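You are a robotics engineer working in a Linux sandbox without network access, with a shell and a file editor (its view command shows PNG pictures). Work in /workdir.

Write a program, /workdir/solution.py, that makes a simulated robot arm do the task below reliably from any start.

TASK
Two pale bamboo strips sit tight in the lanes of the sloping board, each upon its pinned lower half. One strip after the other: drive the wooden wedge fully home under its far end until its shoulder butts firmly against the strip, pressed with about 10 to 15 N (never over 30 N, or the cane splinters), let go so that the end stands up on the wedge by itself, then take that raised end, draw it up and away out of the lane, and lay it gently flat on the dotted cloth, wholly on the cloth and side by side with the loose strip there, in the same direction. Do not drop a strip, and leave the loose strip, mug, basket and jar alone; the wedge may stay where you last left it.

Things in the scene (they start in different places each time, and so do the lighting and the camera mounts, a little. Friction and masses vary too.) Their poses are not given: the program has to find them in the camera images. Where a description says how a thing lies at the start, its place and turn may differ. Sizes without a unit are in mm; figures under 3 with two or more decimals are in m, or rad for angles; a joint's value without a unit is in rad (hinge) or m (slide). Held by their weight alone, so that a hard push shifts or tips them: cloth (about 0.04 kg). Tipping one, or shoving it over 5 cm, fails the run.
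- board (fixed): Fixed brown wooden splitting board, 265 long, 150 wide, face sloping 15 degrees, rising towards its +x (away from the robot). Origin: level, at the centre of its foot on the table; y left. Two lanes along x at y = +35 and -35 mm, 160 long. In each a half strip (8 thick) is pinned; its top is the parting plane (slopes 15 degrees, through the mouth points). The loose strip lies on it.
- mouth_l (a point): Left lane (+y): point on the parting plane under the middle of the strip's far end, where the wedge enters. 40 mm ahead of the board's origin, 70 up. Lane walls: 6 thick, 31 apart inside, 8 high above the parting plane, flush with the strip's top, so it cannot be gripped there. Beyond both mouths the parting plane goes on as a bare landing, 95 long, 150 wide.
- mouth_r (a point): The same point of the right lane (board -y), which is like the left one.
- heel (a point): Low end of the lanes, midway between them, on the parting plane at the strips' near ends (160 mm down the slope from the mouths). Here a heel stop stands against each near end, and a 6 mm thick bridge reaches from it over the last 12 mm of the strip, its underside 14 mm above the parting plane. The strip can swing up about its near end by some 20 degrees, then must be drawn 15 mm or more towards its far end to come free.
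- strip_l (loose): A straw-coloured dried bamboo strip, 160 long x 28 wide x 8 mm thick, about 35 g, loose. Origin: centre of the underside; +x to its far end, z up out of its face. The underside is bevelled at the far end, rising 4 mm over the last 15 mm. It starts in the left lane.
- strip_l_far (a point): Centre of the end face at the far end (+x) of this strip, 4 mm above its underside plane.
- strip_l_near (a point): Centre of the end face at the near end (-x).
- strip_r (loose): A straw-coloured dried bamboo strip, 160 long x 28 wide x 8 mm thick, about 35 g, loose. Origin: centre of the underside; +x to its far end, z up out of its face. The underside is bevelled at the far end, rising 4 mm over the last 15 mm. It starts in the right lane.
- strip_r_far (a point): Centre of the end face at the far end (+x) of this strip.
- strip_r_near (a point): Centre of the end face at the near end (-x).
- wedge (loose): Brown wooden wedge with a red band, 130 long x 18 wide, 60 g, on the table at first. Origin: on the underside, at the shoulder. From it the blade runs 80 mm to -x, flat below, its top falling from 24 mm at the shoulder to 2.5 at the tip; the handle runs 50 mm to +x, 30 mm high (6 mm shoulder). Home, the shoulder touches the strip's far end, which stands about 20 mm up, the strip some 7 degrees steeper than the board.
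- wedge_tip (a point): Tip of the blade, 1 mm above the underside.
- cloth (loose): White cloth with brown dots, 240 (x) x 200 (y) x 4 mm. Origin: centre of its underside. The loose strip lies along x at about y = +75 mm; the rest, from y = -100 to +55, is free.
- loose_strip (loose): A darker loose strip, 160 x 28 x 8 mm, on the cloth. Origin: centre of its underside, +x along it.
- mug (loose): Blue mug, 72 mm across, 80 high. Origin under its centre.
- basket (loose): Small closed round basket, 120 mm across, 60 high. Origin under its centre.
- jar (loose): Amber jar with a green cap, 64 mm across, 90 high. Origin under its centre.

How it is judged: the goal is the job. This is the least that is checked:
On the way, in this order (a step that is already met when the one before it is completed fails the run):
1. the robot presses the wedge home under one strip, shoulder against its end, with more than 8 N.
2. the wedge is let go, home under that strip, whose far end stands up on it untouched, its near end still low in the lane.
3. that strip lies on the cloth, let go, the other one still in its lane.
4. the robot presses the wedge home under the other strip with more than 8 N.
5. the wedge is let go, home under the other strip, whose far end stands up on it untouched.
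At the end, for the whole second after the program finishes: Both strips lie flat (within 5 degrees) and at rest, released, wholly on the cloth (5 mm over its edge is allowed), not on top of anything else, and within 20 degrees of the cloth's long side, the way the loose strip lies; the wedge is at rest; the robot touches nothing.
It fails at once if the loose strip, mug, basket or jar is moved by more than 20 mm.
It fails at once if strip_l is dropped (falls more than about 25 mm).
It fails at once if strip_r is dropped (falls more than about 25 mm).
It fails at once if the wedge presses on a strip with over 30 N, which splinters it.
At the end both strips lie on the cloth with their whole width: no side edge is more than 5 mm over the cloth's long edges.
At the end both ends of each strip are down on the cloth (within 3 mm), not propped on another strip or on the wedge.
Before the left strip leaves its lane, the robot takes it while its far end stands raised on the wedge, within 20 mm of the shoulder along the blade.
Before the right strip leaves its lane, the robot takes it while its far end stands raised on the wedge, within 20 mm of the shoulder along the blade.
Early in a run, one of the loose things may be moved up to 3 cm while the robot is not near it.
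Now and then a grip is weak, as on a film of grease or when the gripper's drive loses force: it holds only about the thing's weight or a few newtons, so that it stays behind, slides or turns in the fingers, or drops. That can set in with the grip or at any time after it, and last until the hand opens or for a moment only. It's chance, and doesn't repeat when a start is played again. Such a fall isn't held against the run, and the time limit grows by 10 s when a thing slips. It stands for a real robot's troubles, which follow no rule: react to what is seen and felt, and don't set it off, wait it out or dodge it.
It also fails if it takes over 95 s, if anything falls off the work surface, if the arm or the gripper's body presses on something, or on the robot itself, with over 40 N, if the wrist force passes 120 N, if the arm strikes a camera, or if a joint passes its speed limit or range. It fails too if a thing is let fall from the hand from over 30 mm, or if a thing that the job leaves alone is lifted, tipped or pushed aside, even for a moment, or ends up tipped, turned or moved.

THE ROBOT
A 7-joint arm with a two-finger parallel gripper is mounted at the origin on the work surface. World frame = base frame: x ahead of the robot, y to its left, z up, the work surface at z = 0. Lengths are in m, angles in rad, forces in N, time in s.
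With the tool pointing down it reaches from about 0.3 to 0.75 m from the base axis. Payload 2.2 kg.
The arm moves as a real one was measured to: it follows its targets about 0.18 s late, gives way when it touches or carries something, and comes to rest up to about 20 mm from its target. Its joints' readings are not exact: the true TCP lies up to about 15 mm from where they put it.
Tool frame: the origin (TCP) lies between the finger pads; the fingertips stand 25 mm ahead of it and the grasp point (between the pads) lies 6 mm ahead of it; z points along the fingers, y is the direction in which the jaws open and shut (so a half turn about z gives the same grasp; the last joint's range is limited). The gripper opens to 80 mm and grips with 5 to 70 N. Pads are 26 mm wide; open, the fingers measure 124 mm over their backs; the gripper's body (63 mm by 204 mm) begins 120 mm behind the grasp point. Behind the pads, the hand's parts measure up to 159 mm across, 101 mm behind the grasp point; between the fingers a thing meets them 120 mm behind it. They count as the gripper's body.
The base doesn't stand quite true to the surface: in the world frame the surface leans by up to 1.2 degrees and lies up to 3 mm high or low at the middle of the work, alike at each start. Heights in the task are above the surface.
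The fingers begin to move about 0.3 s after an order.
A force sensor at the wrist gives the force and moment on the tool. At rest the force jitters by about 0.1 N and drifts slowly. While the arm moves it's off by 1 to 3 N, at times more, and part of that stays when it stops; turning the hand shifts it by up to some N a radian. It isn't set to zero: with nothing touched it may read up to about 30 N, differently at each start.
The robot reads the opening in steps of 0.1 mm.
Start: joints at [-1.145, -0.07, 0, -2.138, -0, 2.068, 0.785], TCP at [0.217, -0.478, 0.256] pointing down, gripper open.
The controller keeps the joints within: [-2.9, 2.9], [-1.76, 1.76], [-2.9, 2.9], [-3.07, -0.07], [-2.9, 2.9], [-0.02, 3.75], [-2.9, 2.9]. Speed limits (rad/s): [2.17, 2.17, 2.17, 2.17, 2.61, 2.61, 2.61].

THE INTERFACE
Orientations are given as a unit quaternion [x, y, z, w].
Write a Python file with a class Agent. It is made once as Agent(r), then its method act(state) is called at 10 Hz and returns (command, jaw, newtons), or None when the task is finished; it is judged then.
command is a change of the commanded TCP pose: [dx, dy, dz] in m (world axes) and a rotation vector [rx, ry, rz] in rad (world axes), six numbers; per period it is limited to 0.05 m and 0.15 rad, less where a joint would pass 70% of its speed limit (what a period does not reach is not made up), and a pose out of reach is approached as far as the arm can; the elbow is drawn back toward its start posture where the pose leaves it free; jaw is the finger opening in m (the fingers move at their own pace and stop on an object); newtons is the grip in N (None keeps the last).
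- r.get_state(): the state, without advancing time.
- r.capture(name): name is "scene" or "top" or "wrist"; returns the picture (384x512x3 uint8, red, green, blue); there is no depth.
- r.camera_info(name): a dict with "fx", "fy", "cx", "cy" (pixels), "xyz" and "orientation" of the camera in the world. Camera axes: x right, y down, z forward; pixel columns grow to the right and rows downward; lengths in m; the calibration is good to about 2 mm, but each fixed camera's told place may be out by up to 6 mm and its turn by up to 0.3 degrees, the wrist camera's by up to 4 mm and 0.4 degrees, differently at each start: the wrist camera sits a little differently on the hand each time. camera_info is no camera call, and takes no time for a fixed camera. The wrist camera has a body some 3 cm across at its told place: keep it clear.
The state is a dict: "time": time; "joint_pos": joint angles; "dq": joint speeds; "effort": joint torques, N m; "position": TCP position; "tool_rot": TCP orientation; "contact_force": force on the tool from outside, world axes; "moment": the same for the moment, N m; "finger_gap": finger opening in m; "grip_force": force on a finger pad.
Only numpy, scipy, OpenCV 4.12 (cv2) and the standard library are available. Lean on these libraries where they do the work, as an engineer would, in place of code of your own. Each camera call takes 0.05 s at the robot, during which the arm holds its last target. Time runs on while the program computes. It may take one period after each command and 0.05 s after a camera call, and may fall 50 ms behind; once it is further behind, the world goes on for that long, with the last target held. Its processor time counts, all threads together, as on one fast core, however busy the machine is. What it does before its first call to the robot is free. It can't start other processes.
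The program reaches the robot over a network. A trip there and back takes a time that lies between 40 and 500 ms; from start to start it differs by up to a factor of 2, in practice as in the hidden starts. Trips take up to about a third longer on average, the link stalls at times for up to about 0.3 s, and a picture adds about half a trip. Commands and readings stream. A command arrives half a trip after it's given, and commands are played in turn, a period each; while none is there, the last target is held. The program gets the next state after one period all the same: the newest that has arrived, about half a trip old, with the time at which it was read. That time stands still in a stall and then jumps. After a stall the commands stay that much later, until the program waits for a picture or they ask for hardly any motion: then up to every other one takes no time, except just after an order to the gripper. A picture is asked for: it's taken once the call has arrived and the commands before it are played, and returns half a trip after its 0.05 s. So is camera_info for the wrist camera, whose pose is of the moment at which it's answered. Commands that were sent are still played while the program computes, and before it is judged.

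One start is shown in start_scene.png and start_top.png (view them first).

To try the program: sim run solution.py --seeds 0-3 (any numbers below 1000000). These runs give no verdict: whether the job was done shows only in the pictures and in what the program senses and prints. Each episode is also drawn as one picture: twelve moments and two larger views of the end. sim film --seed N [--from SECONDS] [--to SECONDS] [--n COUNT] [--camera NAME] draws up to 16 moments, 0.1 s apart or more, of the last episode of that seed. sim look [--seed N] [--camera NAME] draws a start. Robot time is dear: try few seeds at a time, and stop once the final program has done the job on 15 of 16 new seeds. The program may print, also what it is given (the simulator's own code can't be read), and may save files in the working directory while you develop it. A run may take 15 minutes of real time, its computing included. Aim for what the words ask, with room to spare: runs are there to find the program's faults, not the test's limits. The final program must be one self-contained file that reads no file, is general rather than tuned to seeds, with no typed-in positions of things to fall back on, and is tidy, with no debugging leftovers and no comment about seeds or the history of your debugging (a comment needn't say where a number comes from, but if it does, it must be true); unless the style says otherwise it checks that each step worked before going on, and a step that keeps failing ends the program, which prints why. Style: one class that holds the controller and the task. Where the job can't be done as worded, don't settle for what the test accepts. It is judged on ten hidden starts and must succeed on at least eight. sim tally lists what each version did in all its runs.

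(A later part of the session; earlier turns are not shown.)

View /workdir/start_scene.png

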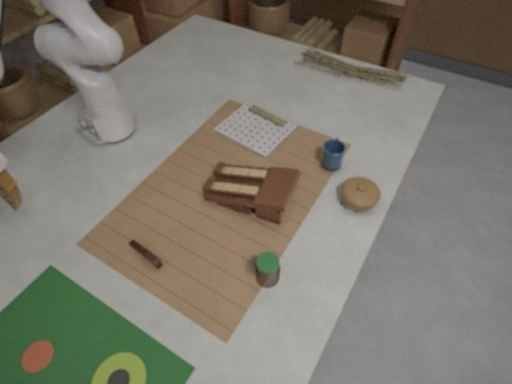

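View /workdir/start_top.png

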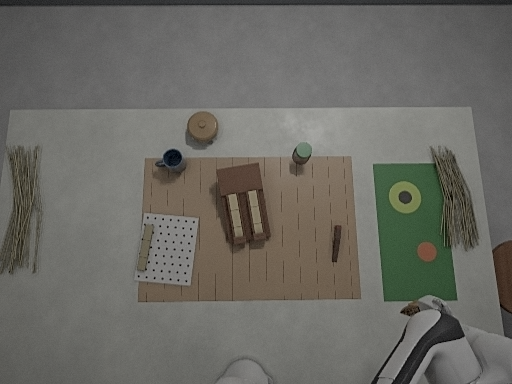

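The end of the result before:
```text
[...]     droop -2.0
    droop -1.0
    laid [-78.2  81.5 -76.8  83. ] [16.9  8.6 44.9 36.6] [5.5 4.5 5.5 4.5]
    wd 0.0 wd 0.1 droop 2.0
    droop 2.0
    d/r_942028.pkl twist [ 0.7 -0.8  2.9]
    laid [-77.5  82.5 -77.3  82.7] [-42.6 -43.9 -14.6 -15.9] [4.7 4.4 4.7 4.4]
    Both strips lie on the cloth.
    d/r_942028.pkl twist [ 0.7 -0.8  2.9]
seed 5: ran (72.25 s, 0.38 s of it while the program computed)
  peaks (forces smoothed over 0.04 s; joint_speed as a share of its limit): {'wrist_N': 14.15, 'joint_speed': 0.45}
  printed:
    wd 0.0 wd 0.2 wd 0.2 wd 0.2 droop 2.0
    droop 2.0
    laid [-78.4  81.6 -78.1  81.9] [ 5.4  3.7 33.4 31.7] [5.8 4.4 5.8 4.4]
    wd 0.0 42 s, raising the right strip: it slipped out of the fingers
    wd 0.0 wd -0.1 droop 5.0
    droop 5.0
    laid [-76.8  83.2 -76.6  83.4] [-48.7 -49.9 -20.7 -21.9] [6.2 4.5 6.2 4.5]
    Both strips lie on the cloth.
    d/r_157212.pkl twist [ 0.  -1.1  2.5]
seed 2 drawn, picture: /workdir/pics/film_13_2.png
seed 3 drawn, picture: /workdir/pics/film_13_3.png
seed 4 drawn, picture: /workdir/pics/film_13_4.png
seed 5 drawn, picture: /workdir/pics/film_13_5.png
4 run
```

```bash
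cd /workdir; python3 show.py 942028 l 25 40 | awk 'NR%2'; python3 show.py 942028 p 8 9 10 11 12 13 14 15 16; sim film --seed 4 --from 28 --to 40 --n 12 --camera wrist
```

View /workdir/m.png

View /workdir/pics/film_13_2.png

```text
25.0 draw_strip/move            [-17.6  34.4  34.0] [  3.1   0.2  12.6   0.1   3.9   0.2] [ 0.1 -0.6  0.4] 44.6 0
25.2 draw_strip/move            [-18.1  34.6  28.4] [ 2.1  0.3 11.4 -0.0  3.2  0.3] [ 0.2 -0.1  0.9] 44.0 0
25.4 settle/wait                [-19.7  34.6  22.3] [-0.3  0.3  5.9 -0.1  1.4  0.3] [ 0.0 -0.3  0.6] 44.0 0
25.6 settle/wait                [-20.8  34.9  15.7] [-1.9  0.6 -0.8 -0.1  0.3  0.3] [-0.1 -0.1 -0.0] 44.0 0
25.8 draw_strip/settle          [-20.9  35.0  14.4] [-2.0  0.7 -2.2 -0.0  0.1  0.3] [ 0.4 -0.1  0.5] 44.0 0
26.0 draw_strip/settle          [-20.4  35.0  14.6] [-1.6  0.7 -2.0 -0.0  0.0  0.3] [ 0.2  0.1  0.9] 44.0 0
26.2 draw_strip/settle          [-20.0  34.4  14.8] [-1.2  0.1 -1.8 -0.0 -0.1  0.2] [ 0.3  0.2  0.7] 44.0 0
26.4 draw_strip/settle          [-19.9  34.0  14.8] [-1.1 -0.3 -1.8 -0.0 -0.1  0.1] [ 0.1 -0.1  0.5] 44.0 0
26.6 draw_strip/settle          [-19.9  33.8  14.8] [-1.1 -0.5 -1.8 -0.0 -0.1 -0.0] [-0.1 -0.0  0.5] 44.0 0
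26.8 draw_strip/settle          [-19.9  33.8  14.8] [-1.1 -0.5 -1.8 -0.0 -0.1 -0.0] [-0.2  0.0  0.4] 44.0 0
27.0 draw_strip/settle          [-19.9  33.8  14.8] [-1.1 -0.5 -1.8 -0.0 -0.1 -0.0] [-0.2  0.1  0.6] 44.0 0
27.2 draw_strip/close_on        [-19.5  33.9  15.2] [-0.8 -0.5 -1.3 -0.0 -0.1 -0.0] [-0.0  0.2  0.8] 44.0 0
27.4 draw_strip/close_on        [-18.6  34.0  16.1] [ 0.1 -0.3 -0.4 -0.0 -0.2 -0.0] [ 0.3  0.2  0.7] 44.0 0
27.6 draw_strip/close_on        [-18.1  34.2  16.4] [ 0.6 -0.2 -0.2 -0.0 -0.3 -0.0] [ 0.1 -0.1  0.8] 38.5 0
27.8 draw_strip/move            [-18.0  34.5  16.5] [ 0.8  0.1 -0.4  0.0 -0.1 -0.0] [-0.1 -0.4  0.7] 25.4 30
28.0 draw_strip/move            [-18.0  34.5  16.5] [ 1.4  0.1 -2.6  0.0  0.9 -0.0] [-0.2 -0.4  0.6] 25.4 30
28.2 draw_strip/move            [-16.9  34.6  18.1] [ 3.4  0.3 -4.7  0.0  2.4  0.0] [-0.6 -0.3 -0.1] 25.4 30
28.4 draw_strip/move            [-13.6  35.1  23.7] [ 4.4  0.7 -3.0  0.1  3.3 -0.0] [ 0.5 -0.3  0.7] 25.4 30
28.6 draw_strip/move            [-12.8  35.1  27.5] [-6.5  0.7 -1.6  0.0  1.7 -0.1] [-0.2 -0.3  0.6] 25.4 30
28.8 draw_strip/move            [-13.6  35.1  27.7] [-15.9   0.7  -3.3  -0.0   0.7   0.0] [-0.7 -0.3  0.1] 26.5 6
29.0 draw_strip/move            [-6.5 34.5 31.4] [-12.1   0.1  -0.3  -0.0   0.5  -0.1] [-0.3  0.3  0.6] 27.1 4
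29.2 draw_strip/move            [  1.3  34.0  33.3] [-6.0 -0.3 -7.3 -0.1 -0.3 -0.1] [-0.4 -0.2  0.2] 27.1 4
29.4 draw_strip/move            [  4.7  34.1  33.7] [ -5.1  -0.2 -20.6  -0.1  -1.4  -0.2] [-0.7 -0.0  0.1] 27.1 4
29.6 draw_strip/wait            [  7.4  33.8  38.9] [ -2.5  -0.5 -18.0  -0.2  -0.8  -0.2] [-0.3  0.1 -0.6] 23.6 30
29.8 draw_strip/wait            [ 11.4  33.1  52.0] [ 1.8 -1.1 -4.8 -0.3 -0.1 -0.3] [ 0.6 -0.4  0.5] 23.5 30
30.2 draw_strip/move            [ 12.4  32.9  57.9] [ 3.5 -1.2  4.3 -0.4  0.3 -0.3] [-0.1 -0.1  0.1] 23.5 30
30.4 draw_strip/move            [ 12.4  32.9  57.8] [ 4.9 -1.2 12.7 -0.4  1.0 -0.3] [ 0.2 -0.0 -0.1] 23.5 30
30.6 draw_strip/move            [  8.4  33.4  52.7] [ 2.9 -0.8 19.6 -0.2  1.5 -0.2] [-0.3 -0.2  0.5] 23.5 30
30.8 draw_strip/move            [  4.7  34.4  42.6] [11.3  0.1 13.5 -0.1  1.0 -0.1] [-0.2 -0.3  0.9] 23.5 30
31.0 draw_strip/move            [  2.7  35.0  33.4] [ 22.2   0.7   7.2   0.0   0.1   0.0] [ 0.2 -0.5  0.2] 23.4 30
31.2 draw_strip/move            [-4.9 35.2 28.2] [12.8  0.8  6.7  0.0 -2.4  0.2] [ 1.1 -0.3  1.7] 23.4 30
31.4 draw_strip/move            [-13.9  35.3  24.0] [ 2.9  0.9  6.0 -0.0 -3.2  0.3] [ 0.7  0.1  1.7] 23.4 30
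31.6 draw_strip/move            [-17.2  34.7  22.9] [-0.0  0.4  6.2 -0.1 -1.8  0.1] [ 0.7  0.0  1.7] 23.4 30
31.8 draw_strip/wait            [-17.2  34.4  21.7] [ 0.5  0.2  5.2 -0.3 -0.5  0.1] [ 0.4  0.0  1.6] 23.4 30
32.0 draw_strip/let_go          [-17.0  34.4  19.4] [ 0.9  0.2  2.9 -0.4 -0.0  0.1] [ 0.4  0.4  1.8] 23.4 30
32.2 draw_strip/let_go          [-17.2  34.4  18.7] [ 0.8  0.2  2.2 -0.4  0.0  0.1] [ 0.8  0.0  1.8] 23.4 30
32.4 draw_strip/let_go          [-17.2  34.4  18.7] [ 0.8  0.2  2.2 -0.4  0.0  0.1] [ 0.8  0.1  1.7] 23.4 30
32.6 look_at_lane/move          [-17.9  33.7  17.6] [ 0.0  0.0 -3.1 -0.0 -0.0 -0.0] [-0.3 -0.3  0.9] 39.2 0
32.8 look_at_lane/move          [-18.9  32.6  16.1] [ -1.3  -1.4 -13.1  -0.1  -2.4  -0.1] [-0.5 -0.4  0.6] 43.9 0
33.0 look_at_lane/move          [-18.9  32.4  18.9] [ -1.9  -2.1 -17.7  -0.3  -5.8  -0.1] [-0.6 -0.4  0.1] 44.0 0
33.2 look_at_lane/move          [-19.4  31.1  28.1] [ -1.5  -3.6 -12.0  -0.8  -4.7  -0.1] [-0.2 -0.7  0.3] 55.2 0
33.4 settle/wait                [-19.1  32.1  38.0] [ 0.3 -2.5 -2.0 -0.8 -1.5 -0.2] [ 0.7 -0.1  0.1] 56.0 0
33.6 look_at_lane/settle        [-17.9  32.6  42.8] [ 2.0 -2.1  2.8 -0.7 -0.2 -0.2] [ 0.2 -0.4  0.7] 56.0 0
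34.2 draw_strip/move            [-18.3  32.7  43.0] [ 1.9 -1.2  5.4 -0.4  0.8 -0.1] [ 0.1 -0.4  0.5] 56.0 0
34.4 draw_strip/move            [-18.5  32.8  42.6] [ 2.2 -0.6 10.8 -0.4  2.6 -0.1] [ 0.0 -0.5  0.7] 56.0 0
34.6 draw_strip/move            [-19.8  33.3  37.7] [ 1.0  0.3 13.0 -0.2  3.8 -0.1] [ 0.5 -0.2  1.1] 49.8 0
34.8 draw_strip/move            [-20.9  34.2  31.8] [-0.3  1.5 13.0  0.0  3.7 -0.0] [-0.4  0.1 -0.1] 44.1 0
35.0 draw_strip/move            [-20.7  34.3  26.0] [-0.9  1.9  9.6  0.1  2.4  0.2] [ 0.1 -0.2  0.9] 44.0 0
35.2 settle/wait                [-20.7  33.5  17.9] [-1.5  1.0  1.4  0.0  0.8  0.3] [-0.3 -0.5  0.9] 44.0 0
35.4 draw_strip/settle          [-21.2  33.2  13.6] [-2.3  0.8 -3.0  0.0  0.2  0.3] [-0.3 -0.6  0.2] 44.0 0
35.6 draw_strip/settle          [-20.6  33.2  13.8] [-1.7  0.7 -2.7  0.0  0.1  0.3] [-0.1 -0.4  0.4] 44.0 0
35.8 draw_strip/settle          [-20.1  32.8  14.0] [-1.3  0.3 -2.5  0.0 -0.0  0.2] [-0.2 -0.2  0.3] 44.0 0
36.0 draw_strip/settle          [-20.0  32.3  14.0] [-1.2 -0.2 -2.5  0.0 -0.0  0.1] [-0.0 -0.4  0.6] 44.0 0
36.2 draw_strip/settle          [-20.0  32.0  14.1] [-1.2 -0.4 -2.5 -0.0 -0.1 -0.0] [-0.1 -0.1  0.5] 44.0 0
36.4 draw_strip/settle          [-20.0  32.1  14.1] [-1.1 -0.3 -2.4  0.0 -0.1 -0.1] [-0.0 -0.1  0.3] 44.0 0
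36.6 draw_strip/close_on        [-19.3  32.4  15.1] [-0.6 -0.0 -1.5  0.0 -0.1 -0.1] [ 0.0 -0.2  0.5] 44.0 0
36.8 draw_strip/close_on        [-18.5  32.6  16.2] [ 0.2  0.1 -0.4  0.0 -0.3 -0.1] [ 0.0 -0.2  0.5] 44.0 0
37.0 draw_strip/close_on        [-18.4  32.6  16.4] [ 0.3  0.2 -0.2  0.0 -0.3 -0.1] [ 0.0 -0.2  0.2] 44.0 0
37.2 draw_strip/close_on        [-18.4  32.6  16.4] [ 0.3  0.2 -0.2  0.0 -0.3 -0.1] [ 0.3  0.3  0.4] 28.3 0
37.3 draw_strip/move            [-18.3  32.7  16.4] [ 0.7  0.3 -1.2  0.0  0.2 -0.0] [-0.3  0.1  0.3] 23.6 30
37.6 draw_strip/move            [-18.3  33.0  16.5] [ 1.5  0.5 -3.8  0.0  1.4 -0.0] [-0.2 -0.0  0.2] 27.6 2
37.8 draw_strip/move            [-16.9  33.0  18.5] [ 3.9  0.6 -5.5  0.1  2.9 -0.0] [ 0.0 -0.2 -0.4] 27.6 2
38.0 draw_strip/move            [-13.3  32.9  24.4] [ 2.6  0.4 -2.7  0.0  3.3 -0.0] [-0.2 -0.1  0.4] 27.3 2
38.2 draw_strip/move            [-12.5  32.4  28.2] [-7.0 -0.0 -1.1 -0.1  2.1 -0.0] [-0.1 -0.5  1.4] 25.0 2
38.4 move_strip/let_go          [-12.5  37.9  30.1] [-0.4  3.7  0.3  0.1 -0.3  0.3] [-0.2  1.8  2.9] 4.4 2
38.6 move_strip/let_go          [-8.0 35.5 32.4] [ 4.0  1.2  2.5  0.1 -0.6  0.0] [ 0.5 -0.7  0.4] 0.4 0
38.8 move_strip/let_go          [-7.7 33.6 32.4] [ 4.4 -0.6  2.5  0.1 -0.6 -0.1] [-0.3 -0.1  0.2] 0.4 0
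39.0 move_strip/let_go          [-8.7 33.9 31.8] [ 3.4 -0.3  2.0  0.1 -0.4 -0.1] [-0.1 -0.1  0.5] 15.3 0
39.2 look_at_lane/move          [-10.4  34.2  31.0] [ 2.0 -0.1  0.5  0.0 -0.7 -0.1] [ 0.0 -0.0  0.8] 34.5 0
39.4 look_at_lane/move          [-12.0  34.0  30.1] [ 1.5 -0.5 -3.9 -0.0 -4.1 -0.1] [-0.0 -0.4  0.7] 43.8 0
39.6 look_at_lane/move          [-13.9  33.6  29.3] [ 1.0 -1.2 -9.0 -0.1 -8.1 -0.0] [ 0.0 -0.2 -0.1] 44.0 0
39.8 look_at_lane/move          [-17.1  32.9  30.6] [-0.2 -1.9 -9.6 -0.6 -7.2 -0.0] [-0.7 -0.0 -0.0] 49.5 0
8 24.4 see_board 0.95 [ 691.8 -117.2   76.0] [ -9.7 -14.8  -0.5]
8 24.4 see_strip_in_lane 1.00 [545.2 -56.1  35.3] [ -9.9 -21.9   0.1]
10 34.1 see_board 0.95 [ 691.8 -115.9   75.5] [ -9.7 -14.6   0.0]
10 34.1 see_strip_in_lane 0.91 [545.1 -56.3  35.4] [-10.4 -21.7   0.3]
10 34.1 see_strip_in_lane 0.91 [545.0 -56.3  35.4] [-10.4 -21.6   0.3]
10 34.1 see_strip_in_lane 1.00 [545.0 -56.3  35.3] [-10.3 -21.6   0.2]
11 40.7 see_board 0.96 [ 691.9 -116.1   75.6] [ -9.7 -14.5  -0.0]
11 40.7 see_strip_in_lane 0.91 [545.4 -55.0  35.4] [-12.3 -20.6   0.9]
11 40.7 see_strip_in_lane 0.51 [545.1 -56.3  35.4] [-10.2 -20.3   0.1]
11 40.7 see_strip_in_lane 0.45 [545.1 -56.5  35.4] [ -9.6 -12.3  -0.1]
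11 40.7 see_strip_in_lane 0.80 [552.9 -56.7  37.8] [-12.0 -26.7   1.0]
11 40.7 see_strip_in_lane 0.69 [559.1 -58.4  39.6] [-11.7 -27.1   0.8]
11 40.7 see_strip_in_lane 0.81 [567.3 -60.2  42.4] [-11.0 -32.8   0.6]
11 40.7 see_strip_in_lane 0.65 [574.3 -62.2  44.8] [-10.5 -31.4   0.4]
11 40.7 see_strip_in_lane 0.70 [578.0 -62.8  45.2] [-10.7 -34.0   0.4]
11 40.7 see_strip_in_lane 0.62 [579.3 -63.4  44.4] [-10.5 -35.1   0.4]
11 40.7 see_strip_in_lane 0.38 [587.5 -65.3  47.4] [-10.0 -31.8   0.1]
11 40.7 see_strip_in_lane 0.35 [592.2 -65.7  48.3] [-10.0 -30.7   0.1]
13 50.0 see_board 0.96 [ 692.0 -116.5   75.6] [ -9.7 -14.6  -0.1]
13 50.0 see_strip_in_lane 0.88 [545.4 -55.4  35.2] [-12.2 -21.0   0.8]
13 50.0 see_strip_in_lane 0.96 [545.5 -55.1  35.2] [-12.6 -21.0   0.8]
15 57.7 see_cloth 0.95 [ 604.3  166.8    7.1] [ 2.8 -0.2  0.1]
16 62.8 see_lying_strip 0.78 [ 685.4  193.4   11.9] [-0.2  0.2  0.1]
picture: /workdir/pics/part_0_4.png
```

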